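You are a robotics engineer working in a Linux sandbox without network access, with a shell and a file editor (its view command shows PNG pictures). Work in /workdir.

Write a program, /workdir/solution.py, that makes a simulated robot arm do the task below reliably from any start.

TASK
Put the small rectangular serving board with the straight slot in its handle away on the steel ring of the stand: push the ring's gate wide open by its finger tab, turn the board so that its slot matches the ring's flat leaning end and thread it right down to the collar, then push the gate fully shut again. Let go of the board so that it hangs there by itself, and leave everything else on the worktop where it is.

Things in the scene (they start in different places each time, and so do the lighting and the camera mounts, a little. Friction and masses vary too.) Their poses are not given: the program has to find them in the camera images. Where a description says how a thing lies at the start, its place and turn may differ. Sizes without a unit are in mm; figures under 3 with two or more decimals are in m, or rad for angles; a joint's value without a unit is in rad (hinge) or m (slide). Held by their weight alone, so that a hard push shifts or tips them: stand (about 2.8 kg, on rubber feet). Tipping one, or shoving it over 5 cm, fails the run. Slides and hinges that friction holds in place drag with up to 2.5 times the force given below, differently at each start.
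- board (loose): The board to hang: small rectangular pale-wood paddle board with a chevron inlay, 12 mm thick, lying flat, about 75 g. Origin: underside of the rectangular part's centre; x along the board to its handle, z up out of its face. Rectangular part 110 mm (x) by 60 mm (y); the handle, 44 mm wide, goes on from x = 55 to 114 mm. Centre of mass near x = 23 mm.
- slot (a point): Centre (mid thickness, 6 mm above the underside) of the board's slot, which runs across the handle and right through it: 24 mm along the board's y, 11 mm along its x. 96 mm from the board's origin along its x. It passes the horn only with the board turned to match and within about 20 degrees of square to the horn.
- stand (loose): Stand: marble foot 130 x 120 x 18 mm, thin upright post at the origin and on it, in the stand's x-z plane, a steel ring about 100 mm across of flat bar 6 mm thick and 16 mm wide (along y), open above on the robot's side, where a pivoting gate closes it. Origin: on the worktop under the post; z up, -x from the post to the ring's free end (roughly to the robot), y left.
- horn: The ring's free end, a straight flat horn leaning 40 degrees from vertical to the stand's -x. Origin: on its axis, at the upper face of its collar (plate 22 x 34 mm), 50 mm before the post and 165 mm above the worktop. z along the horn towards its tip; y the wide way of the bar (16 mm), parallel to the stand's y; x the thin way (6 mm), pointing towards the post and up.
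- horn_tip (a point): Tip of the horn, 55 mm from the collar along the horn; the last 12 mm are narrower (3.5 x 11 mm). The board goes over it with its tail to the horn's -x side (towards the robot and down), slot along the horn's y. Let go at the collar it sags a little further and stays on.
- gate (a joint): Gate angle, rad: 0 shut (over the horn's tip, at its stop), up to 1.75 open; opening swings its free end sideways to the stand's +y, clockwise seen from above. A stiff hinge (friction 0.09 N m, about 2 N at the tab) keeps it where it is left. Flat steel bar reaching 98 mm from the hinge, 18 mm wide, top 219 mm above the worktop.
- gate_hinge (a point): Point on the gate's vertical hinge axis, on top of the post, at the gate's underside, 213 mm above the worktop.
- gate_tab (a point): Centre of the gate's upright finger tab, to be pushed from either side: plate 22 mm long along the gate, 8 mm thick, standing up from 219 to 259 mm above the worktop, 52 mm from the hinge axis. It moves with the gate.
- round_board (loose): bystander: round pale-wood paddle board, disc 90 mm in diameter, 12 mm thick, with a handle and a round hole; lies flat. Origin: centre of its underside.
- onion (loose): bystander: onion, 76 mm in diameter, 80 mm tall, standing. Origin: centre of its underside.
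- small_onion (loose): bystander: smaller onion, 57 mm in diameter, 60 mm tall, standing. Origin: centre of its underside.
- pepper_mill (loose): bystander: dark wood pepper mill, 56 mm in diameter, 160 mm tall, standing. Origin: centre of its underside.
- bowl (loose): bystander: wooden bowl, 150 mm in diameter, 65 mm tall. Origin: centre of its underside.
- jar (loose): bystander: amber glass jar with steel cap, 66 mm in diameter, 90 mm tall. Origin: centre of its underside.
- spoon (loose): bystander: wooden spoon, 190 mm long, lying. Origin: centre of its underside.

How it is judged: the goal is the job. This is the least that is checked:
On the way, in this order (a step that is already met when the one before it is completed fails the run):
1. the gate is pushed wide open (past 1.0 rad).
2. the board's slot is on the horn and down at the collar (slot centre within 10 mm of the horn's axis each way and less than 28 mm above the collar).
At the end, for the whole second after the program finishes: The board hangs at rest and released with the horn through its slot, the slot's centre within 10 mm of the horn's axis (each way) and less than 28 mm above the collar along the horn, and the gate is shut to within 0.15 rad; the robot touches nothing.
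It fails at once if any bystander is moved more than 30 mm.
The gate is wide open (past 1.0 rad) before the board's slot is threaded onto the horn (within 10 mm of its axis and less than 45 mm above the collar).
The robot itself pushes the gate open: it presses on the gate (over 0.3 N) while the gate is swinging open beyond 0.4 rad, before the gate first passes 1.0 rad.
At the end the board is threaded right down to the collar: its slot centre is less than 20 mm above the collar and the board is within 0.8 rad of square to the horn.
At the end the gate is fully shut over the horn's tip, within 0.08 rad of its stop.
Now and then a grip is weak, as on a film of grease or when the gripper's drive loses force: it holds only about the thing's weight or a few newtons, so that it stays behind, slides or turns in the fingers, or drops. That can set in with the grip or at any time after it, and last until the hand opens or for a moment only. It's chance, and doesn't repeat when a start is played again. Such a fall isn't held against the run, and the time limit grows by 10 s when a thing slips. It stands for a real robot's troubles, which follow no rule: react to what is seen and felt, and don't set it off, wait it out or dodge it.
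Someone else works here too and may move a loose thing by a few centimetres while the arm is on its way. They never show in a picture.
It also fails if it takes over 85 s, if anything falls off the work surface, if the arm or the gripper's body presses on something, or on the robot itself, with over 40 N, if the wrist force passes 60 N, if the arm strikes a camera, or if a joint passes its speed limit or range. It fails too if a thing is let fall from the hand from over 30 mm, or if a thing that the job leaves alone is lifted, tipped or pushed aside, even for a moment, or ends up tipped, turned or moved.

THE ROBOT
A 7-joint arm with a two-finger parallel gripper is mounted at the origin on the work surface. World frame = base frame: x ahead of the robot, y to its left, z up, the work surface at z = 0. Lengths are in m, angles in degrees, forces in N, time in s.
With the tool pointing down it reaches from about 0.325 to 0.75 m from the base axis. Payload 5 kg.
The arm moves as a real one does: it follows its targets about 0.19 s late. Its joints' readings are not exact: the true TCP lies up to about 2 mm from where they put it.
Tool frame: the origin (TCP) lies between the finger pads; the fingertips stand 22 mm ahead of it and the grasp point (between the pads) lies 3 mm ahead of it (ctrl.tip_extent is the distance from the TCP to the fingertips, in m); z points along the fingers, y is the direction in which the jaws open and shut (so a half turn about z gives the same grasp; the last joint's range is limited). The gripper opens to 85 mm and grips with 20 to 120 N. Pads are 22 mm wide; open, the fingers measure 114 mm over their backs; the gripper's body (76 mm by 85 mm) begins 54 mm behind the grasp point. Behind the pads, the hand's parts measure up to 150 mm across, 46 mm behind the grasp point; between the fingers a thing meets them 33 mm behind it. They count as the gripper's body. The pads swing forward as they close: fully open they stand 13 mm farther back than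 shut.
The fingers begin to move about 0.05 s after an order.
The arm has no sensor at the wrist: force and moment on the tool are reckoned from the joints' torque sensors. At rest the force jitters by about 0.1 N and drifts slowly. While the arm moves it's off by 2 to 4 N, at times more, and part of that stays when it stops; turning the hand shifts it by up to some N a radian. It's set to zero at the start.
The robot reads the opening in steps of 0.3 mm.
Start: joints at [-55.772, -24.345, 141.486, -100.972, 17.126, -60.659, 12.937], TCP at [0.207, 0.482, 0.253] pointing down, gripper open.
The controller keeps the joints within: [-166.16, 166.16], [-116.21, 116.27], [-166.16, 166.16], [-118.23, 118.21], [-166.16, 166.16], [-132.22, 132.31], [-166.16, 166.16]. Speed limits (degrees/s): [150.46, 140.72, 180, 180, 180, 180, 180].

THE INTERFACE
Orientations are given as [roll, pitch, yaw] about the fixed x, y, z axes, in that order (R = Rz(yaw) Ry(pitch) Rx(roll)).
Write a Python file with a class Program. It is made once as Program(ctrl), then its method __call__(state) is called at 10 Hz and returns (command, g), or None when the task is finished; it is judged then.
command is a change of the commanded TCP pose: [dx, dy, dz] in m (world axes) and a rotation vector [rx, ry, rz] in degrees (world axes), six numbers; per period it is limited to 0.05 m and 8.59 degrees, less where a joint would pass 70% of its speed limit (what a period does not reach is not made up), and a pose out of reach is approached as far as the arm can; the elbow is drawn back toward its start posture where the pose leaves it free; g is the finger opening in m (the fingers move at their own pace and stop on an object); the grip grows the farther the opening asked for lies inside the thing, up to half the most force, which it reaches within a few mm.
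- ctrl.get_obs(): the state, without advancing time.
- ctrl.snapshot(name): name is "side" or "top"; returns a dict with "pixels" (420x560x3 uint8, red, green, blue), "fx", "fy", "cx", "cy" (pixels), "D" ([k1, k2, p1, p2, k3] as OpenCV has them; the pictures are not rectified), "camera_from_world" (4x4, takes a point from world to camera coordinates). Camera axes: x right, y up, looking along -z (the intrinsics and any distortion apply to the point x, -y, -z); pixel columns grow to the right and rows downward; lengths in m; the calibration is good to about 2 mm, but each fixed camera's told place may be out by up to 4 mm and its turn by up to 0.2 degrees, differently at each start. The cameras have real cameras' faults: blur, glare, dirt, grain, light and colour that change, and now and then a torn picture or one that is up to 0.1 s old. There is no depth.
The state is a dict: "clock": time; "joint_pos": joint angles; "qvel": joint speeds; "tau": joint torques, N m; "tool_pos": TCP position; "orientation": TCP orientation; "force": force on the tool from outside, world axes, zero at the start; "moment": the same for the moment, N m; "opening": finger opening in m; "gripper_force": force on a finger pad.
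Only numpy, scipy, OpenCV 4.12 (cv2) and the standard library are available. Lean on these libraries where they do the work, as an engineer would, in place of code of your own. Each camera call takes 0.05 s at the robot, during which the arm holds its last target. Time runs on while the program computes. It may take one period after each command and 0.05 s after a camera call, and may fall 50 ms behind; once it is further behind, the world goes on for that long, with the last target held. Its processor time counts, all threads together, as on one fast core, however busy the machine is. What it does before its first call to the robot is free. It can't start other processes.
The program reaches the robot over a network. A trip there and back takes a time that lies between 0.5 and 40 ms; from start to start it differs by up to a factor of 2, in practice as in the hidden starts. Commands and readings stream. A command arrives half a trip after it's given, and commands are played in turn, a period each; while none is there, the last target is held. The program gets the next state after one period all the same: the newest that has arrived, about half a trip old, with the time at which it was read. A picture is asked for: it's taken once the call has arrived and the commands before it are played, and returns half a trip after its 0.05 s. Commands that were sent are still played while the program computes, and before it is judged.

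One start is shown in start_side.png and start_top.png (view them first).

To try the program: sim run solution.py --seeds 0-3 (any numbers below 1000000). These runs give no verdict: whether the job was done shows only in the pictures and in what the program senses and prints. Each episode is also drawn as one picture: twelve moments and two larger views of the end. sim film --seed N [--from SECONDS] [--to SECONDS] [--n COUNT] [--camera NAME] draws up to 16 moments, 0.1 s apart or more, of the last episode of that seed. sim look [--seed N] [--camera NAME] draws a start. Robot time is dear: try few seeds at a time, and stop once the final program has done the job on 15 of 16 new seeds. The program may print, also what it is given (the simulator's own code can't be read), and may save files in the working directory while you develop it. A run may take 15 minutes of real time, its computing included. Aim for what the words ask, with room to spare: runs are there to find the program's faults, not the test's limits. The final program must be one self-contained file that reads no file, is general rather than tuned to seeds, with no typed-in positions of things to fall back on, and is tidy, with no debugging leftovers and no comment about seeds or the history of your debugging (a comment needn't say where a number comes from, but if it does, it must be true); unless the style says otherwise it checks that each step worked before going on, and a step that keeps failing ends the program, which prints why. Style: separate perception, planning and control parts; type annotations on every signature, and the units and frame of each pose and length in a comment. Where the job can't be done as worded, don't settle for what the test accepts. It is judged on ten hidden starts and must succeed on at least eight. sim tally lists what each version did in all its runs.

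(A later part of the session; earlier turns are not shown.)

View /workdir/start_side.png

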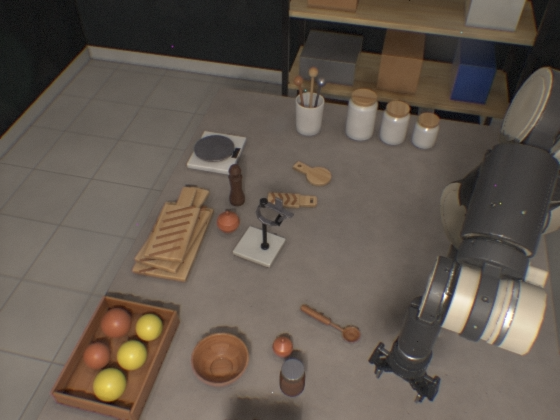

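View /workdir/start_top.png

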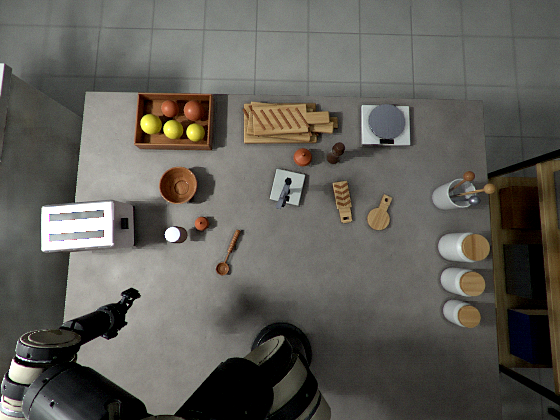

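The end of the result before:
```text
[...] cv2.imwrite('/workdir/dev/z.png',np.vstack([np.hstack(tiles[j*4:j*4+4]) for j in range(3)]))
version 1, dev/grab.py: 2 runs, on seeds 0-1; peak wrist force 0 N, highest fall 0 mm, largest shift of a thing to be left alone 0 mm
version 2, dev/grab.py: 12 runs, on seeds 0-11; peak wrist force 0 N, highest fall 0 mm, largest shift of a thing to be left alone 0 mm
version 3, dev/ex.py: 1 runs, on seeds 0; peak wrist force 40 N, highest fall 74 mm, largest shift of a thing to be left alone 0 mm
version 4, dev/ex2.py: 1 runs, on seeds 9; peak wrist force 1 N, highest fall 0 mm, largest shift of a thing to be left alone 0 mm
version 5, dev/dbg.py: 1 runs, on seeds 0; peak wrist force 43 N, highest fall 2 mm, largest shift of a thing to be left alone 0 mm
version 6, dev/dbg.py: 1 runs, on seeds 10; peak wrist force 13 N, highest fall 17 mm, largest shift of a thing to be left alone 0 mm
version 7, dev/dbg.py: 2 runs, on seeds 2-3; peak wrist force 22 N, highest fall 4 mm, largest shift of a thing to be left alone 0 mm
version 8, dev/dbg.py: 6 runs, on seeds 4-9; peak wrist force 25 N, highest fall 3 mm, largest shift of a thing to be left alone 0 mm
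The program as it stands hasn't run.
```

```bash
cd /workdir && sed -n 1100,1274p solution.py; OMP_NUM_THREADS=1 python3 dev/off.py; nproc; cat dev/tr.py
```

```text
            hover = hand_down(self.board @ pose(BOARD_CENTRE, 0, self.HOVER_HEIGHT, yaw=np.pi * (abs(twist) > 2.4)))
            legs = [(hover, arm.CARRY)]
            if np.linalg.norm((hover - arm.target)[:2, 3]) > 0.1:
                legs.insert(0, (pose(z=self.TRAVEL_HEIGHT - self.HOVER_HEIGHT) @ hover, arm.FAST))
            yield from arm.move(*legs, settle=False)
            yield from arm.wait(2)
            found, score = self.eyes.find_board(self.eyes.look(), self.board, [self.hand_part(), self.stand_part()])
            if score > self.eyes.SURE_SCORE:
                self.board = found
                return
            if attempt or np.linalg.norm((found - self.board)[:3, 3]) < 0.008:
                return
            yield from self.survey_again()

    def grasp(self, grip: Grip) -> Steps:
        """Close on the board and lift it off the worktop; returns whether it is held."""
        arm = self.arm
        tool = self.board @ grip.tool()
        yield from arm.move((pose(z=0.05) @ tool, arm.CARRY), (tool, arm.NEAR * 0.6))
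        # The pads swing forward as they squeeze, so the firm grip waits until the board is off the worktop.
        for arm.jaws in (0.068, 0.062, 0.060, self.LIGHT_JAWS):
            yield from arm.wait(1)
        for rise in (0.001, 0.002, 0.002, 0.002):
            yield from arm.step(pose(z=rise) @ tool)
        arm.jaws = self.FIRM_JAWS
        yield from arm.wait(3)
        arm.carrying = arm.holds_board() and arm.grips_firmly()
        if not arm.carrying:
            print("The grip does not hold.")
            arm.jaws = self.APPROACH_JAWS
            yield from arm.wait(2)
        return arm.carrying

    def set_down(self, tool: Array) -> Steps:
        """From just above: lower the board to the worktop in a grip that gives way, and let go."""
        arm = self.arm
        arm.jaws = self.LIGHT_JAWS
        yield from arm.move((pose(z=0.0015) @ tool, arm.SLOW))
        arm.carrying, arm.jaws = False, self.APPROACH_JAWS
        yield from arm.wait(3)

    def take_board(self, grip: Grip) -> Steps:
        """End with the board in `grip`, just off the worktop."""
        arm, staged = self.arm, False
        for _ in range(self.ATTEMPTS + 1):
            yield from self.hover_over_board()
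            planner = PickPlanner(self.obstacles, self.stand)
            if planner.can_take(self.board, grip, staged):
                if (yield from self.grasp(grip)):
                    return
                continue
            spot, turning = planner.staging(self.board, planner.turning_grips(self.board), grip)
            if (yield from self.grasp(turning)):
                tool = spot @ turning.tool()
                yield from arm.move((pose(z=CARRY_LIFT) @ self.board @ turning.tool(), arm.NEAR),
                                    (pose(z=CARRY_LIFT) @ tool, arm.CARRY), (pose(z=0.012) @ tool, arm.NEAR))
                yield from self.set_down(tool)
                self.board, staged = spot, True
        raise TaskError("the board could not be taken in the grip needed to hang it")

    def lay_board_down(self, grip: Grip, droop: float) -> Steps:
        """Put back a board that has turned in the fingers: its handle lands first and it is drawn flat."""
        arm = self.arm
        held = Grip(grip.along, float(np.clip(grip.lean - droop, 0, grip.lean)))
        spot, _ = PickPlanner(self.obstacles, self.stand).staging(self.board, [held], grip, low=False)
        tool = spot @ held.tool()
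        length = BOARD_END - grip.along
        arc = [pose(*spot[:2, 0] * length * (1 - np.cos(a)) * 0.5, 0.012 + length * np.sin(a)) @ tool
               for a in np.linspace(np.pi / 2, 0, 6)]
        yield from arm.move((self.raised(self.TRAVEL_HEIGHT), arm.CARRY),
                            (pose(z=self.TRAVEL_HEIGHT - arc[0][2, 3]) @ arc[0], arm.CARRY), (arc[0], arm.CARRY))
        arm.jaws = self.LIGHT_JAWS
        yield from arm.move(*((point, arm.NEAR) for point in arc[1:]), settle=False)
        yield from self.set_down(tool)
        self.board = spot

    # Hanging it

    def hang_board(self, plan: HangPlan) -> Steps:
        """Thread the held board and let go; returns False if it had to be laid down again."""
        arm, grip = self.arm, plan.grip
        lift = [(self.raised(0.22), arm.CARRY)]
        for _ in range(3):
            show = shown(self.stand, plan.entry_tilt, plan.look_shift) @ grip.tool()
            above = [(pose(z=0.03) @ show, arm.CARRY)] if lift else []
            yield from arm.move(*lift, *above, (show, arm.NEAR * 0.7))
            lift = []
            yield from arm.wait(1)
            view, board = self.eyes.look(), arm.tool @ inv(grip.tool())
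            if self.update_stand(view, (self.eyes.board, board)) > 0.015:
                plan = plan_hang(self.stand, [grip])
            moved, droop = self.eyes.measure_grip(view, board, board @ grip.pivot(), self.hand_part())
            if moved is None or not arm.grips_firmly():
                print("The board has moved in the fingers.")
                yield from self.lay_board_down(grip, droop)
                return False
            # Board and stand were measured in one picture, so the camera's errors cancel here.
            if (yield from Threading(arm, pose(*-moved) @ self.stand, plan).run()):
                arm.carrying = False
                for arm.jaws in (self.LIGHT_JAWS, 0.0597, 0.060, 0.061, 0.066):
                    yield from arm.wait(1)
                return True
        raise TaskError("the slot does not go over the horn")

    def check_board(self) -> Steps:
        """After the board has left the hand: whether it hangs at the collar. If not, find where it lies."""
        arm = self.arm
        arm.jaws = self.APPROACH_JAWS
        yield from arm.wait(2)
        if np.linalg.norm((arm.target - self.stand @ HORN)[:3, 3]) < 0.18:
            back = arm.target @ pose(z=-0.09)
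            yield from arm.move((back, arm.NEAR), (self.beside_ring(), arm.CARRY * 0.7))
            for _ in range(3):
                view = self.eyes.look()
                self.update_stand(view, (self.eyes.board, on_horn(self.stand, 0, -0.35)))
                height = self.eyes.find_hung_board(view, self.stand, self.hand_part())
                if height is None:
                    break
                if height < 0.010:  # the sag alone lifts the slot 5 mm off the collar
                    return True
                yield from self.press_board_down(height)
            else:
                raise TaskError("the board is stuck part of the way down the horn")
        else:
            yield from arm.move((self.raised(self.HOVER_HEIGHT + 0.03), arm.CARRY))
        found, score = self.eyes.find_board(self.eyes.look(), None, [self.hand_part(), self.stand_part()])
        if score > self.eyes.SURE_SCORE:
            self.board = found
        else:
            yield from self.survey_again()
        return False

    def beside_ring(self) -> Array:
        """TCP pose above the horn from which the side camera sees the whole stand."""
        return hand_down(self.stand @ pose(-0.04, 0, self.TRAVEL_HEIGHT))

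    def press_board_down(self, height: float) -> Steps:
        """Slide a board that hangs too high to the collar, with a fingertip on each side of the horn."""
        arm = self.arm
        arm.jaws = 0.028

        def fingers(at: float) -> Array:
            leading_corner = transform(on_horn(self.stand, at, -0.3), np.array([SLOT[0, 3] + 0.004, 0, BOARD_THICKNESS]))
            return hand_down(pose(*leading_corner, yaw=yaw_of(self.stand))) @ pose(-PAD_HALF_WIDTH, 0, -0.0215)

        start = fingers(height + 0.012)
        yield from arm.move((pose(z=0.05) @ start, arm.NEAR), (start, arm.SLOW * 1.5))
        rest = yield from arm.mean_force()
        for at in np.arange(height + 0.012, -0.002, -0.0015):
            yield from arm.step(fingers(at))
            if np.linalg.norm(arm.state["force"] - rest) > 8:
                break
        yield from arm.move((pose(z=0.07) @ arm.tool, arm.NEAR), (self.beside_ring(), arm.NEAR))


class Program:
    def __init__(self, ctrl: Any) -> None:
        cv2.setNumThreads(1)
        self.eyes = Perception(ctrl)
        self.arm: Arm | None = None
        self.steps = self.work()

    def work(self) -> Steps:
        try:
            yield from Job(self.arm, self.eyes).run()
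            print("Done: the board hangs at the collar and the gate is shut.")
        except TaskError as error:
            print(f"Stopped: {error}.")

    def __call__(self, state: dict) -> tuple[Array, float] | None:
        if self.arm is None:
            self.arm = Arm(state)
        self.arm.sense(state)
        command = next(self.steps, None)
        return None if command is None else (command, self.arm.jaws)
0 [659.9  17.6 -16.8] [ 519.  -153.8  -77.9] [0.8, 0.83, 0.86, 0.82, 0.87, 0.95] [ 4.279 -2.003  0.   ] [40.  0.  0.] 0.0 False [ 454.7 -174.5  -21. ] 0.0 False [0.    0.041 0.157] [0.994 0.019 0.225]
1 [543.9 271.2  15.3] [ 560.9 -236.  -126.9] [0.83, 0.74, 0.74, 0.76, 0.75, 0.96] [-2.128  4.315  0.   ] [50.  0.  0.] 0.0 False [551.3  15.4  39. ] 0.0 False [ 0.     0.035 -0.25 ] [1.214 0.023 0.168]
2 [508.3   7.2 -14. ] [ 495.3 -274.3 -129.4] [0.77, 0.82, 0.82, 0.78, 0.85, 0.82, 0.76] [-0.878 -2.958  0.   ] [50. 12.  7.] 0.03 False [ 416.  -190.5  -12. ] 0.0 False [0.    0.036 0.013] [1.048 0.026 0.174]
3 [491.4 192.6   2.5] [ 561.1 -286.1  120.6] [0.82, 0.81, 0.85, 0.8, 0.87, 0.96] [0.176 1.507 0.   ] [50.  9.  4.] 0.02 False [ 504.3 -281.5   81. ] 0.0 False [ 0.     0.065 -0.854] [0.732 0.023 0.168]
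4 [623.5 201.6 -14.1] [ 523.7 -206.8  126.5] [0.75, 0.78, 0.85, 0.8, 0.83, 0.77, 0.78] [0.665 0.391 0.   ] [30.  1.  0.] 0.0 False [ 513.6 -189.9   90. ] 0.0 False [ 0.     0.079 -1.22 ] [0.859 0.017 0.165]
5 [580.1  62.   -7.3] [ 546.6 -113.1  -21.8] [0.79, 0.74, 0.5, 0.77, 0.49, 0.96] [-0.615 -3.142  0.   ] [50.  2.  0.] 0.01 False [ 414.2 -106.   -27. ] 0.26 False [0.    0.035 0.248] [0.918 0.024 0.115]
6 [504.4 170.   -3.8] [498.6 -29.1 -26.3] [0.78, 0.79, 0.74, 0.75, 0.75, 0.94] [-0.874 -1.294  0.   ] [50.  8.  4.] 0.02 False [489.    9.4 -24. ] 0.0 False [0.    0.041 0.454] [1.008 0.024 0.143]
7 [524.5 162.5  -8.9] [ 445.7 -289.3   18.2] [0.83, 0.79, 0.83, 0.79, 0.87, 0.96] [ 0.429 -1.877  0.   ] [50.  5.  1.] 0.01 False [ 365.8 -286.9   12. ] 0.0 False [ 0.     0.046 -0.359] [0.759 0.028 0.221]
8 [606.2 210.6   9.7] [ 537.9 -163.4  -30.9] [0.84, 0.69, 0.74, 0.68, 0.75, 0.95] [1.124 1.761 0.   ] [40.  1.  0.] 0.0 False [ 472.1 -121.6  -27. ] 0.0 False [0.    0.046 0.296] [1.081 0.02  0.11 ]
9 [692.3 193.   10.2] [472.6 -72.4  59.9] [0.76, 0.74, 0.81, 0.75, 0.82, 0.9] [ 2.309 -5.881  0.   ] [30.  0.  0.] 0.0 True [468.  -71.2  66. ] 0.0 False [ 0.     0.04  -0.663] [0.914 0.018 0.167]
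10 [623.4 143.  -11.5] [ 501.8 -294.9   44.9] [0.81, 0.79, 0.83, 0.8, 0.85, 0.96] [ 1.526 -5.114  0.   ] [40.  0.  0.] 0.0 True [ 476.5 -300.4   42. ] 0.0 False [ 0.     0.058 -0.654] [0.992 0.018 0.158]
11 [577.3 185.2 -15.7] [594.2 -25.7 -73. ] [0.79, 0.53, 0.67, 0.52, 0.67, 0.77, 0.93] [-5.976 -0.57   0.   ] [40.  1.  0.] 0.0 False [521.4 -13.8 -39. ] 0.0 False [0.    0.051 0.588] [0.878 0.019 0.232]
4
import sys,pickle;sys.path.insert(0,'/workdir')
from solution import *
np.set_printoptions(precision=1,suppress=True,linewidth=200)
L=pickle.load(open('/workdir/dev/runs/%s.pkl'%sys.argv[1],'rb'));a=list(map(float,sys.argv[2:]))
for i,(tag,st,T,C,j) in enumerate(L['log']):
    if any(x<=st['clock']<=y for x,y in zip(a[::2],a[1::2])):
        p=T[:3,3]*1e3;F=st['force'];e=(C-T)[:3,3]*1e3
        if tag=='thread':
            k,S,B=[t for t in L['thread'] if t[0]<=i][-1];H=S@HORN;p=((inv(H)@T@inv(B)@SLOT)[:3,3]-[0,0,.006])*1e3;F=F@H[:3,:3];e=e@H[:3,:3]
        print('%.1f'%st['clock'],tag,p,e,F,'j%.1f o%.1f g%.1f'%(j*1e3,st['opening']*1e3,st['gripper_force']))
```

```bash
cd /workdir/dev && cat > wind2.py <<'E'
from csim import *
import multiprocessing as mp
stands=[pose(r*np.cos(b),r*np.sin(b),yaw=np.radians(a)) for r,b in((.495,0),(.495,.45),(.53,0),(.53,.4),(.56,.2)) for a in(-18,0,18)]
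plans=[plan_hang(s) for s in stands]
starts=[pose(.489,.009,yaw=-.42),pose(.416,-.19,yaw=-.2),pose(.5,-.29,yaw=1.4)]
def elbow(T):return np.degrees(settled_joints(np.array(T))[:,3])
def ev(a):
    roll,psi,thr,thw=a;trs=[];q=[];mark=[]
    for S,p in zip(stands,plans):
      g=p.grip;sh=np.arange(-.03,.1,.005);c=[shown(S,p.entry_tilt,s)@g.tool() for s in sh];show=c[np.argmax(elbow(c)>thr)]
      b=np.arctan2(show[1,3],show[0,3]);c=[]
      for pit in np.arange(-.3,.3,.02):
        R=Rotation.from_euler('z',b)*Rotation.from_euler('xy',[roll,pit])*Rotation.from_euler('z',psi-b)
        W=pose(z=.03)@show;W[:3,:3]=R.as_matrix()@W[:3,:3];c.append(W)
      W=c[np.argmax(elbow(c)>thw)]
      for B in starts:
        T0=B@g.tool()
        H=lambda h:on_horn(S,h,p.tilt(h))@g.tool()
        t=[T0]*5+trajectory([T0,pose(z=.2)@T0,W],[.3,.3])+trajectory([W,show],[.1])+[show]*5+trajectory([show,H(.075),H(.063)],[.07,.04])+[H(.063)]*8
        trs.append(t);q.append(np.clip(settled_joints(T0[None])[0],-LIM,LIM))
    n=max(map(len,trs));trs=np.array([[t[0]]*(n-len(t))+t for t in trs]);q=np.array(q);worst=0;m2=0
    for i in range(n):
        q=cstep(q,trs[:,i],.048,.1,.5);m2=np.minimum(m2,q[:,1])
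        if i>n-45:worst=np.maximum(worst,np.linalg.norm(pose_error(trs[:,i],forward(q)[0])[:,:3],axis=1))
    e=np.linalg.norm(pose_error(trs[:,-1],forward(q)[0])[:,:3],axis=1)
    return a,(e>.001).sum(),(worst>.002).sum(),np.degrees(q[:,2]).reshape(-1,3).max(1).round().astype(int),np.degrees(m2.min()).round()
print([(round(np.degrees(p.entry_tilt)),float(p.look_shift)) for p in plans])
with mp.Pool(4) as P:
    for r in P.map(ev,[(roll,psi,thr,thw) for roll in(-.4,0,.4) for psi in(0,.5) for thr in(-117,-120) for thw in(-116,-122)]):print(*r)
E
OMP_NUM_THREADS=1 time python3 wind2.py
```

```text
bash: time: command not found
```

```bash
cd /workdir/dev && export OMP_NUM_THREADS=1; time python3 wind2.py
```

```text
[(13, 0.04), (14, 0.04), (14, 0.05), (9, 0.04), (12, 0.04), (14, 0.04), (9, 0.02), (10, 0.03), (11, 0.03), (4, 0.02), (8, 0.02), (10, 0.03), (3, 0.01), (6, 0.01), (7, 0.01)]
(-0.4, 0, -117, -116) 15 21 [166 166 166 166 166 166 166 166 166 166 166 166 154 160 166] -82.0
(-0.4, 0, -117, -122) 11 26 [166 166 166 166 166 166 166 166 166 166 166 166 157 160 166] -82.0
(-0.4, 0, -120, -116) 14 16 [166 166 166 166 166 166 166 166 166 166 166 166 158 160 166] -82.0
(-0.4, 0, -120, -122) 11 23 [166 166 166 166 166 166 166 166 166 166 166 166 158 160 166] -82.0
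(-0.4, 0.5, -117, -116) 17 19 [166 166 166 166 166 166 166 166 166 166 166 166 154 160 166] -82.0
(-0.4, 0.5, -117, -122) 17 27 [166 166 166 166 166 166 166 166 166 166 166 166 156 160 166] -82.0
(-0.4, 0.5, -120, -116) 17 19 [166 166 166 166 166 166 166 166 166 166 166 166 158 160 166] -82.0
(-0.4, 0.5, -120, -122) 17 27 [166 166 166 166 166 166 166 166 166 166 166 166 158 160 166] -82.0
(0, 0, -117, -116) 19 21 [166 166 166 166 166 166 166 166 166 166 166 166 154 160 166] -82.0
(0, 0, -117, -122) 15 28 [166 166 166 166 166 166 166 166 166 166 166 166 157 160 166] -82.0
(0, 0, -120, -116) 19 21 [166 166 166 166 166 166 166 166 166 166 166 166 158 160 166] -82.0
(0, 0, -120, -122) 16 25 [166 166 166 166 166 166 166 166 166 166 166 166 158 160 166] -82.0
(0, 0.5, -117, -116) 21 23 [166 166 166 166 166 166 166 166 166 166 166 166 154 160 166] -82.0
(0, 0.5, -117, -122) 22 28 [166 166 166 166 166 166 166 166 166 166 166 166 155 160 166] -82.0
(0, 0.5, -120, -116) 21 23 [166 166 166 166 166 166 166 166 166 166 166 166 158 160 166] -82.0
(0, 0.5, -120, -122) 22 25 [166 166 166 166 166 166 166 166 166 166 166 166 158 160 166] -82.0
(0.4, 0, -117, -116) 22 24 [166 166 166 166 166 166 166 166 166 166 166 166 155 160 166] -82.0
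(0.4, 0, -117, -122) 22 26 [166 166 166 166 166 166 166 166 166 166 166 166 157 160 166] -82.0
(0.4, 0, -120, -116) 22 24 [166 166 166 166 166 166 166 166 166 166 166 166 158 160 166] -82.0
(0.4, 0, -120, -122) 22 28 [166 166 166 166 166 166 166 166 166 166 166 166 158 160 166] -82.0
(0.4, 0.5, -117, -116) 22 24 [166 166 166 166 166 166 166 166 166 166 166 166 154 160 166] -82.0
(0.4, 0.5, -117, -122) 22 26 [166 166 166 166 166 166 166 166 166 166 166 166 156 160 166] -82.0
(0.4, 0.5, -120, -116) 22 24 [166 166 166 166 166 166 166 166 166 166 166 166 158 160 166] -82.0
(0.4, 0.5, -120, -122) 22 28 [166 166 166 166 166 166 166 166 166 166 166 166 158 160 166] -82.0

real	0m4.129s
user	0m13.128s
sys	0m0.081s
```

```bash
cd /workdir/dev && export OMP_NUM_THREADS=1; cat > ridge.py <<'E'
from csim import *
def curve(T,j3s):
    q=settled_joints(T[None])[0];q0=q.copy();out={}
    for seq in(j3s[j3s>=q0[2]],j3s[j3s<q0[2]][::-1]):
        q=q0.copy()
        for a in seq:
            q[2]=a
            for _ in range(6):
                F,J,_=forward(q[None]);J=J[0].copy();J[:,2]=0;q+=np.linalg.pinv(J)@pose_error(T,F[0])
            out[a]=q.copy()
    return q0,np.array([out[a] for a in j3s])
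j3s=np.radians(np.arange(90,200,3))
S=pose(.504,.17,yaw=np.radians(-3.8));p=plan_hang(S);g=p.grip
def rep(n,T):
    q0,Q=curve(T,j3s);i=Q[:,3].argmin();print(n,(T[:3,3]*1e3),np.degrees(q0).round(),'ridge',np.degrees(Q[i,2]).round(),'j4',np.degrees(Q[[0,5,10,i,25],3]))
for h in(0,.03,.06):
  for t in(0,8,14):rep(f'h{h} t{t}',on_horn(S,h,np.radians(t))@g.tool())
show=shown(S,p.entry_tilt,0)@g.tool();b=np.arctan2(show[1,3],show[0,3])
for roll in(-.8,-.4,0,.4):
  for pit in(-.3,0,.3):
    W=show.copy();W[:3,:3]=(Rotation.from_euler('z',b)*Rotation.from_euler('xy',[roll,pit])*Rotation.from_euler('z',-b)).as_matrix()@W[:3,:3]
    c=(W@pose(z=-WRIST_TO_TCP))[:3,3];c0=(show@pose(z=-WRIST_TO_TCP))[:3,3];W=pose(*(c0-c))@W
    rep(f'roll{roll} pit{pit}',W)
E
python3 ridge.py
```

```text
h0 t0 [350.7 180.2 106.9] [-102.  -31.  154. -122.   34.  -41.   30.] ridge 162.0 j4 [-114.8 -116.4 -118.  -121.8 -121.8]
h0 t8 [343.  180.7 121.4] [-109.  -33.  156. -114.   35.  -53.   27.] ridge 153.0 j4 [-108.3 -109.9 -111.4 -113.5 -113.2]
h0 t14 [338.6 181.  132.9] [-114.  -36.  157. -107.   36.  -61.   26.] ridge 147.0 j4 [-103.2 -104.8 -106.2 -107.6 -106.9]
h0.03 t0 [331.5 181.5 129.9] [ -96.  -26.  149. -125.   33.  -42.   33.] ridge 156.0 j4 [-117.2 -119.  -121.1 -125.2 -125. ]
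h0.03 t8 [323.8 182.  144.4] [-104.  -29.  153. -117.   35.  -54.   30.] ridge 150.0 j4 [-110.9 -112.7 -114.5 -116.8 -116.2]
h0.03 t14 [319.3 182.3 155.9] [-110.  -32.  155. -111.   36.  -62.   27.] ridge 147.0 j4 [-106.  -107.8 -109.4 -110.8 -109.9]
h0.06 t0 [312.3 182.7 152.9] [ -87.  -20.  144. -128.   30.  -44.   38.] ridge 150.0 j4 [-119.4 -121.6 -124.4 -128.7 -127.9]
h0.06 t8 [304.5 183.2 167.4] [ -98.  -23.  149. -120.   33.  -56.   33.] ridge 147.0 j4 [-113.2 -115.3 -117.5 -119.9 -118.8]
h0.06 t14 [300.1 183.5 178.9] [-105.  -27.  152. -114.   35.  -64.   30.] ridge 144.0 j4 [-108.5 -110.5 -112.3 -113.9 -112.6]
roll-0.8 pit-0.3 [511.2   6.2 270.3] [ -82.  -38.  115. -125.    1.  -42.   52.] ridge 132.0 j4 [-112.3 -118.7 -127.  -128.8 -125. ]
roll-0.8 pit0 [437.7 -38.  284.2] [ -81.  -34.  118. -125.   -4.  -58.   48.] ridge 132.0 j4 [-113.9 -120.  -126.2 -127.6 -123.7]
roll-0.8 pit0.3 [371.  -78.2 322.9] [ -81.  -32.  118. -126.   -5.  -72.   40.] ridge 129.0 j4 [-115.9 -121.5 -126.2 -126.9 -122.7]
roll-0.4 pit-0.3 [461.5 120.2 218.1] [ -82.  -24.  124. -122.   11.  -45.   46.] ridge 141.0 j4 [-110.4 -114.6 -120.8 -124.7 -122.2]
roll-0.4 pit0 [374.1  67.7 229.6] [ -83.  -20.  129. -123.    8.  -62.   47.] ridge 138.0 j4 [-111.8 -116.1 -121.1 -123.3 -120.3]
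roll-0.4 pit0.3 [293.5  19.2 270.7] [ -84.  -18.  131. -123.    9.  -80.   45.] ridge 132.0 j4 [-113.8 -117.7 -121.5 -122.6 -118.9]
roll0 pit-0.3 [392.5 236.2 216. ] [ -89.  -14.  140. -118.   24.  -47.   39.] ridge 144.0 j4 [-109.2 -112.  -115.6 -118.6 -116.8]
roll0 pit0 [304.5 183.2 227.4] [ -91.  -13.  142. -118.   26.  -64.   42.] ridge 138.0 j4 [-110.3 -113.2 -116.4 -118.1 -115.4]
roll0 pit0.3 [223.4 134.4 268.6] [ -91.  -13.  143. -117.   28.  -82.   44.] ridge 132.0 j4 [-112.  -114.6 -117.  -117.8 -114.2]
roll0.4 pit-0.3 [315.2 335.7 264.2] [ -98.  -13.  149. -112.   47.  -54.   20.] ridge 135.0 j4 [-108.4 -110.2 -112.  -112.9 -110.3]
roll0.4 pit0 [240.  290.4 277.9] [ -97.  -13.  149. -112.   47.  -69.   30.] ridge 132.0 j4 [-109.1 -111.  -112.8 -113.3 -110.1]
roll0.4 pit0.3 [171.7 249.3 316.8] [ -98.  -13.  149. -112.   49.  -83.   39.] ridge 129.0 j4 [-110.1 -111.8 -113.2 -113.4 -109.4]
```

```bash
cd /workdir/dev && export OMP_NUM_THREADS=1; sed -i 's/roll,psi,thr,thw=a/roll,psi,thr,thw,dw=a/; s/+trajectory(\[W,show\],\[.1\])/+[W]*dw+trajectory([W,show],[.1])/' wind2.py; sed -i '$d' wind2.py; cat >> wind2.py <<'E'
    for r in P.map(ev,[(roll,psi,thr,thw,dw) for roll in(-.9,-.5,.6) for psi in(-.6,0,1.2) for thr in(-118,) for thw in(-116,) for dw in(10,30)]):print(*r)
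E
python3 wind2.py
cat > g55.py <<'E'
from csim import *
for r,b,a in((.495,0,0),(.508,0,-14),(.508,.4,0),(.508,0,18),(.532,.32,-4)):
  S=pose(r*np.cos(b),r*np.sin(b),yaw=np.radians(a));print(r,b,a)
  for g in(Grip(-.034,np.radians(50)),Grip(-.044,np.radians(55)),Grip(-.046,np.radians(58))):
    o=[]
    for h in(.06,.043,0):
      for roll in(-.2,0,.2):
        ts=np.arange(0,30,.5);T=np.array([on_horn(S,h,np.radians(t))@SLOT for t in ts]);R=np.eye(4);R[:3,:3]=Rotation.from_euler('x',roll).as_matrix()
        j=np.degrees(settled_joints(T@R@inv(SLOT)@g.tool())[:,3]);o.append(ts[np.argmax(j>-117.5)])
    print('  ',round(np.degrees(g.lean)),np.reshape(o,(3,3)).tolist())
E
python3 g55.py
```

```text
[(13, 0.04), (14, 0.04), (14, 0.05), (9, 0.04), (12, 0.04), (14, 0.04), (9, 0.02), (10, 0.03), (11, 0.03), (4, 0.02), (8, 0.02), (10, 0.03), (3, 0.01), (6, 0.01), (7, 0.01)]
(-0.9, -0.6, -118, -116, 10) 9 10 [ 99 166 166 115 101 166 120 166 166 134 121 166 143 134 166] -114.0
(-0.9, -0.6, -118, -116, 30) 13 14 [ 99 166 166 115 101 166 120 166 166 134 121 166 143 134 166] -114.0
(-0.9, 0, -118, -116, 10) 11 12 [166 166 166 115 166 166 120 166 166 134 166 166 143 160 166] -82.0
(-0.9, 0, -118, -116, 30) 11 12 [166 166 166 115 166 166 120 166 166 134 166 166 143 160 166] -82.0
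(-0.9, 1.2, -118, -116, 10) 19 24 [166 166 166 166 166 166 166 166 166 166 166 166 157 160 166] -116.0
(-0.9, 1.2, -118, -116, 30) 15 19 [166 166 166 166 166 166 166 113 166 134 166 166 157 160 166] -116.0
(-0.5, -0.6, -118, -116, 10) 18 24 [166 166 166 115 166 166 166 166 166 134 166 166 143 160 166] -106.0
(-0.5, -0.6, -118, -116, 30) 30 36 [166 166 166 115 166 166 166 166 166 134 166 166 143 160 166] -106.0
(-0.5, 0, -118, -116, 10) 15 17 [166 166 166 166 166 166 166 166 166 134 166 166 143 160 166] -82.0
(-0.5, 0, -118, -116, 30) 19 21 [166 166 166 166 166 166 166 166 166 134 166 166 143 160 166] -82.0
(-0.5, 1.2, -118, -116, 10) 20 24 [166 166 166 166 166 166 166 166 166 166 166 166 156 160 166] -116.0
(-0.5, 1.2, -118, -116, 30) 13 15 [166 166 166 166 166 166 166 113 166 166 166 115 143 134 130] -116.0
(0.6, -0.6, -118, -116, 10) 26 28 [166 166 166 166 166 166 166 166 166 166 166 166 157 160 166] -81.0
(0.6, -0.6, -118, -116, 30) 31 34 [166 166 166 166 166 166 166 166 166 166 166 166 157 160 166] -81.0
(0.6, 0, -118, -116, 10) 22 24 [166 166 166 166 166 166 166 166 166 166 166 166 156 160 166] -82.0
(0.6, 0, -118, -116, 30) 32 35 [166 166 166 166 166 166 166 166 166 166 166 166 156 160 166] -81.0
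(0.6, 1.2, -118, -116, 10) 22 26 [166 166 166 166 166 166 166 166 166 134 166 166 143 160 166] -96.0
(0.6, 1.2, -118, -116, 30) 20 22 [166 166 166 115 166 166 166 166 166 134 166 166 143 134 130] -96.0
0.495 0 0
   50 [[21.5, 21.5, 19.5], [19.5, 19.5, 17.5], [14.5, 14.5, 12.0]]
   55 [[18.0, 18.0, 16.0], [16.0, 16.0, 14.0], [10.5, 10.0, 8.0]]
   58 [[15.0, 15.0, 13.0], [13.0, 12.5, 11.0], [7.0, 7.0, 5.0]]
0.508 0 -14
   50 [[14.5, 17.0, 17.5], [12.5, 15.0, 15.5], [8.0, 10.0, 10.5]]
   55 [[10.5, 13.0, 13.5], [9.0, 11.0, 11.5], [3.5, 6.0, 6.0]]
   58 [[7.5, 10.0, 10.5], [5.5, 8.0, 8.0], [0.5, 2.5, 2.5]]
0.508 0.4 0
   50 [[11.0, 15.5, 17.5], [9.5, 13.5, 16.0], [5.0, 9.0, 11.0]]
   55 [[7.5, 11.5, 13.5], [5.5, 9.5, 11.5], [1.0, 4.5, 6.0]]
   58 [[4.5, 8.0, 10.0], [2.5, 6.0, 8.0], [0.0, 1.0, 2.5]]
0.508 0 18
   50 [[24.5, 20.5, 15.0], [22.5, 18.5, 13.0], [17.0, 13.5, 7.0]]
   55 [[21.0, 17.5, 12.0], [18.5, 15.0, 9.5], [12.5, 9.0, 3.5]]
   58 [[17.5, 14.5, 9.0], [15.5, 12.0, 6.5], [9.0, 6.0, 0.0]]
0.532 0.32 -4
   50 [[6.5, 10.5, 12.5], [5.0, 9.0, 11.0], [0.5, 4.5, 6.0]]
   55 [[2.5, 6.5, 8.5], [0.5, 4.5, 6.5], [0.0, 0.0, 1.0]]
   58 [[0.0, 3.0, 5.0], [0.0, 1.0, 3.0], [0.0, 0.0, 0.0]]
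```

```bash
cd /workdir && cp solution.py dev/v8.py && PYTHONPATH=dev python3 - <<'E'
from ed import *
rep('''def pose(x: float = 0, y: float = 0, z: float = 0, pitch: float = 0, yaw: float = 0) -> Array:
    """Translation (m) and rotation Rz(yaw) Ry(pitch), in the parent frame."""
    cp, sp, cy, sy = np.cos(pitch), np.sin(pitch), np.cos(yaw), np.sin(yaw)
    return np.array([[cy * cp, -sy, cy * sp, x], [sy * cp, cy, sy * sp, y], [-sp, 0, cp, z], [0, 0, 0, 1]])
''','''def pose(x: float = 0, y: float = 0, z: float = 0, roll: float = 0, pitch: float = 0, yaw: float = 0) -> Array:
    """Translation (m) and rotation Rz(yaw) Ry(pitch) Rx(roll), in the parent frame."""
    frame = np.eye(4)
    frame[:3, :3], frame[:3, 3] = Rotation.from_euler("xyz", (roll, pitch, yaw)).as_matrix(), (x, y, z)
    return frame
''')
rep('''def on_horn(stand: Array, height: float, tilt: float, offset: Sequence[float] = (0, 0)) -> Array:
    """Board pose with its underside `height` above the collar, lying `tilt` flatter than square.

    `offset` (m) moves the slot along the horn's x and y.
    """
    return stand @ HORN @ pose(*offset, height + SLOT[2, 3], pitch=tilt) @ inv(SLOT)
''','''def on_horn(stand: Array, height: float, tilt: float, roll: float = 0, offset: Sequence[float] = (0, 0)) -> Array:
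    """Board pose with its underside `height` (m) above the collar, along the horn.

    It lies `tilt` flatter than square to the horn and is turned by `roll` about its own length.
    `offset` (m) moves the slot along the horn's x and y.
    """
    return stand @ HORN @ pose(*offset, height + SLOT[2, 3], roll, tilt) @ inv(SLOT)
''')
rep('''HANGING_GRIPS = [Grip(0.010, np.radians(30)), Grip(-0.008, np.radians(40)), Grip(-0.034, np.radians(50))]''',
'''HANGING_GRIPS = [Grip(along, np.radians(lean)) for along, lean in ((0.010, 30), (-0.008, 40), (-0.034, 50), (-0.049, 55))]''')
between('ENTRY_HEIGHT = HORN_LENGTH','def swung(','''ENTRY_HEIGHT = HORN_LENGTH + 0.005  # board's underside above the collar before threading, m along the horn
APPROACH_HEIGHT = ENTRY_HEIGHT + 0.02  # the same where it comes onto the horn's axis
SHOW_LIFT = 0.06  # how far straight above its entry pose the board is shown to the camera, m
CARRY_LIFT = 0.04  # height above the worktop at which the board is turned, m


class HangPlan:
    """How to thread the board in a given grip without folding the elbow to its stop.

    On a stand near the base the board goes on a little out of square, within the slot's play,
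    which carries the wrist outwards.
    """

    HEIGHTS = (0, HORN_SHOULDER, ENTRY_HEIGHT, APPROACH_HEIGHT)  # m above the collar
    ATTITUDES = np.radians([(tilt, roll) for tilt in range(17) for roll in range(-15, 16, 3)])

    def __init__(self, stand: Array, grip: Grip) -> None:
        self.stand, self.grip = stand, grip
        turns = np.array([pose(roll=roll, pitch=tilt) for tilt, roll in self.ATTITUDES]) @ inv(SLOT)
        skew = np.linalg.norm(self.ATTITUDES * [1, 0.45], axis=1)  # the slot has more play for roll
        self.attitudes = np.array([
            self.ATTITUDES[np.argmin(skew + 20 * self.overfold(on_horn(stand, height, 0) @ SLOT @ turns))]
            for height in self.HEIGHTS])

    def overfold(self, boards: Array) -> Array:
        """How far (rad) the elbow is folded past its easy range for board poses (n, 4, 4)."""
        return np.maximum(EASY_LOW[3] - settled_joints(boards @ self.grip.tool())[:, 3], 0)

    def attitude(self, height: float) -> Array:
        """The board's tilt and roll (rad) at `height` (m) above the collar."""
        return np.array([np.interp(height, self.HEIGHTS, angles) for angles in self.attitudes.T])

    def hand(self, height: float, offset: Sequence[float] = (0, 0)) -> Array:
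        """TCP pose that holds the board at `height`, with the slot `offset` along the horn's x and y (m)."""
        return on_horn(self.stand, height, *self.attitude(height), offset) @ self.grip.tool()

    def showing(self) -> Array:
        """TCP pose above the horn in which the side camera measures the board."""
        tools = np.array([pose(z=SHOW_LIFT) @ self.hand(ENTRY_HEIGHT, (shift, 0)) for shift in np.arange(0, 0.1, 0.01)])
        return tools[np.argmin(self.overfold(pose(z=0.03) @ tools @ inv(self.grip.tool())))]


def choose_grip(stand: Array) -> Grip:
    """The least leaning grip in which the board goes onto the horn nearly square."""
    square = on_horn(stand, ENTRY_HEIGHT, np.radians(2))
    elbows = settled_joints(np.array([square @ grip.tool() for grip in HANGING_GRIPS]))[:, 3]
    return next((grip for grip, elbow in zip(HANGING_GRIPS, elbows) if elbow > EASY_LOW[3]), HANGING_GRIPS[-1])


''')
between('class Threading:','    def force(self)','''class Threading:
    """Takes the held board from above the horn's tip down to the collar.

    The grip gives way like a soft spring along the horn, so a snag is hardly felt in that
    direction. Sideways it is stiff, so the slot is centred by touching its walls.
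    """

    CONTACT = 2.8  # force that stands out of the estimate's noise, N
    JAM = 7.0  # N; the stand begins to move at about 10
    FEELING_HEIGHT = HORN_SHOULDER + 0.002  # above the collar, with the narrow tip well inside the slot, m
    SQUARE_PLAY = np.array([0.0075, 0.013])  # of the tip in the slot along the horn's x and y, m
    FEELING_STEP = (0.0007, 0.001)  # m per period
    USUAL_OFFSET = (0.0025, 0.0)  # where touch finds the slot's middle on average, m along the horn's x and y

    def __init__(self, arm: Arm, plan: HangPlan) -> None:
        """The plan is for the stand as the arm's readings and the planned grip would put it."""
        self.arm, self.plan, self.horn = arm, plan, plan.stand @ HORN
        self.offset = np.array(self.USUAL_OFFSET)  # of the slot along the horn's x and y, m
        self.play = self.SQUARE_PLAY - BOARD_THICKNESS * np.abs(np.sin(plan.attitude(self.FEELING_HEIGHT)))
        self.rest = np.zeros(3)  # force reading out of contact, N, world axes

    def hand(self, height: float) -> Array:
        return self.plan.hand(height, self.offset)

''')
rep("@ (self.stand @ HORN)[:3, :3]\n","@ self.horn[:3, :3]\n")
rep("(inv(self.stand @ HORN) @ self.arm.tool","(inv(self.horn) @ self.arm.tool")
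rep("arm.move((self.hand(ENTRY_HEIGHT + 0.02), arm.NEAR * 0.6)","arm.move((self.hand(APPROACH_HEIGHT), arm.NEAR * 0.6)")
rep("arm.move((self.hand(ENTRY_HEIGHT + 0.02), arm.SLOW), settle","arm.move((self.hand(APPROACH_HEIGHT), arm.SLOW), settle")
rep("self.PLAY[axis]","self.play[axis]")
rep('''                plan = plan_hang(self.stand)
                yield from self.take_board(plan.grip)
                if not (yield from self.hang_board(plan)):''','''                grip = choose_grip(self.stand)
                yield from self.take_board(grip)
                if not (yield from self.hang_board(grip)):''')
rep("def hang_board(self, plan: HangPlan)","def hang_board(self, grip: Grip)")
rep("arm, grip = self.arm, plan.grip\n        lift","arm = self.arm\n        lift")
rep("show = shown(self.stand, plan.entry_tilt, plan.look_shift) @ grip.tool()","show = HangPlan(self.stand, grip).showing()")
rep('''            if self.update_stand(view, (self.eyes.board, board)) > 0.015:
                plan = plan_hang(self.stand, [grip])
''','''            self.update_stand(view, (self.eyes.board, board))
''')
rep("Threading(arm, pose(*-moved) @ self.stand, plan).run()","Threading(arm, HangPlan(pose(*-moved) @ self.stand, grip)).run()")
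save()
s=open('dev/hook.py').read()
a=s.index('_ph=plan_hang');b=s.index('_rf=refine')
s=s[:a]+s[b:]
s=s.replace("self.stand,self.plan.grip.tool()));","self.plan.stand,self.plan.grip.tool()));print('plan',round(np.degrees(self.plan.grip.lean)),np.degrees(self.plan.attitudes).round().tolist());")
open('dev/hook.py','w').write(s)
s=open('dev/off.py').read()
s=s.replace("h=plan_hang(st)","h=HangPlan(st,choose_grip(st));h.showing()").replace("np.degrees([h.grip.lean,h.entry_tilt,h.seated_tilt]),h.look_shift","round(np.degrees(h.grip.lean)),np.degrees(h.attitudes).round().astype(int).tolist()").replace("sc,e.side_bias*1e3,","")
open('dev/off.py','w').write(s)
E
grep -n "pose([^)]*,[^)=]*,[^)=]*,[^)=]*[,)]" solution.py | head; grep -n "pose(\*" solution.py; OMP_NUM_THREADS=1 python3 dev/off.py
```

```text
109:    return stand @ HORN @ pose(*offset, height + SLOT[2, 3], roll, tilt) @ inv(SLOT)
220:                       pose(ring[i, 0] / 1000, 0, ring[i, 1] / 1000, pitch=np.arctan2(*run)))
109:    return stand @ HORN @ pose(*offset, height + SLOT[2, 3], roll, tilt) @ inv(SLOT)
122:        self.from_world = self.camera["camera_from_world"] @ pose(*-bias)
444:        return pose(*self.side_bias) @ stand, pose(*-0.4 * disagreement) @ board, obstacles
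522:            return pose(*(rough + x)[:2] @ across) @ pivot @ pose(pitch=rough[2] + x[2]) @ in_pivot
846:        self.tool = pose(*state["tool_pos"])  # measured TCP pose
1181:        arc = [pose(*spot[:2, 0] * length * (1 - np.cos(a)) * 0.5, 0.012 + length * np.sin(a)) @ tool
1210:            if (yield from Threading(arm, HangPlan(pose(*-moved) @ self.stand, grip)).run()):
1256:            return hand_down(pose(*leading_corner, yaw=yaw_of(self.stand))) @ pose(-PAD_HALF_WIDTH, 0, -0.0215)
0 [659.9  17.6 -16.8] [ 519.  -153.8  -77.9] 40 [[0, 0], [0, 0], [0, 0], [0, 0]] False [ 454.7 -174.5  -21. ] 0.0 False [0.    0.041 0.157] [0.819 0.047 0.208]
1 [543.9 271.2  15.3] [ 560.9 -236.  -126.9] 50 [[0, 0], [0, 0], [0, 0], [1, -3]] False [551.3  15.4  39. ] 0.0 False [ 0.     0.035 -0.25 ] [0.78  0.048 0.158]
2 [508.3   7.2 -14. ] [ 495.3 -274.3 -129.4] 55 [[7, -6], [10, -15], [12, -15], [14, -15]] False [ 426.6 -163.8  -21. ] 0.0 False [0.014 0.026 0.161] [0.826 0.047 0.153]
3 [491.4 192.6   2.5] [ 561.1 -286.1  120.6] 55 [[3, -3], [6, -9], [7, -12], [8, -15]] False [ 504.3 -281.5   81. ] 0.0 False [ 0.     0.047 -0.759] [0.633 0.047 0.151]
4 [623.5 201.6 -14.1] [ 523.7 -206.8  126.5] 30 [[0, 0], [0, 0], [1, 0], [0, -3]] False [ 513.6 -189.9   90. ] 0.0 False [ 0.     0.079 -1.22 ] [0.741 0.046 0.153]
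5 [580.1  62.   -7.3] [ 546.6 -113.1  -21.8] 55 [[0, 0], [0, 0], [0, 0], [2, 0]] False [354.5 -95.  -15. ] 0.26 False [0.    0.041 0.088] [0.775 0.047 0.097]
6 [504.4 170.   -3.8] [498.6 -29.1 -26.3] 55 [[1, -3], [5, -6], [6, -9], [5, -15]] False [427.2 -17.6 -15. ] 0.26 False [0.    0.042 0.255] [0.826 0.048 0.126]
7 [524.5 162.5  -8.9] [ 445.7 -289.3   18.2] 55 [[0, 0], [2, -3], [3, -3], [4, -6]] False [ 341.6 -269.3   12. ] 0.26 False [ 0.     0.046 -0.332] [0.654 0.05  0.151]
8 [606.2 210.6   9.7] [ 537.9 -163.4  -30.9] 40 [[0, 0], [0, 0], [1, -3], [3, 0]] False [ 472.1 -121.6  -27. ] 0.0 False [0.    0.046 0.296] [0.827 0.048 0.098]
9 [692.3 193.   10.2] [472.6 -72.4  59.9] 30 [[0, 0], [0, 0], [0, 0], [0, 0]] True [468.  -71.2  66. ] 0.0 False [ 0.     0.04  -0.663] [0.787 0.047 0.152]
10 [623.4 143.  -11.5] [ 501.8 -294.9   44.9] 40 [[0, 0], [0, 0], [0, 0], [0, 0]] True [ 476.5 -300.4   42. ] 0.0 False [ 0.     0.058 -0.654] [0.786 0.046 0.151]
11 [577.3 185.2 -15.7] [594.2 -25.7 -73. ] 40 [[0, 0], [1, 0], [0, -3], [1, -3]] False [521.4 -13.8 -39. ] 0.0 False [0.    0.051 0.588] [0.767 0.048 0.206]
```

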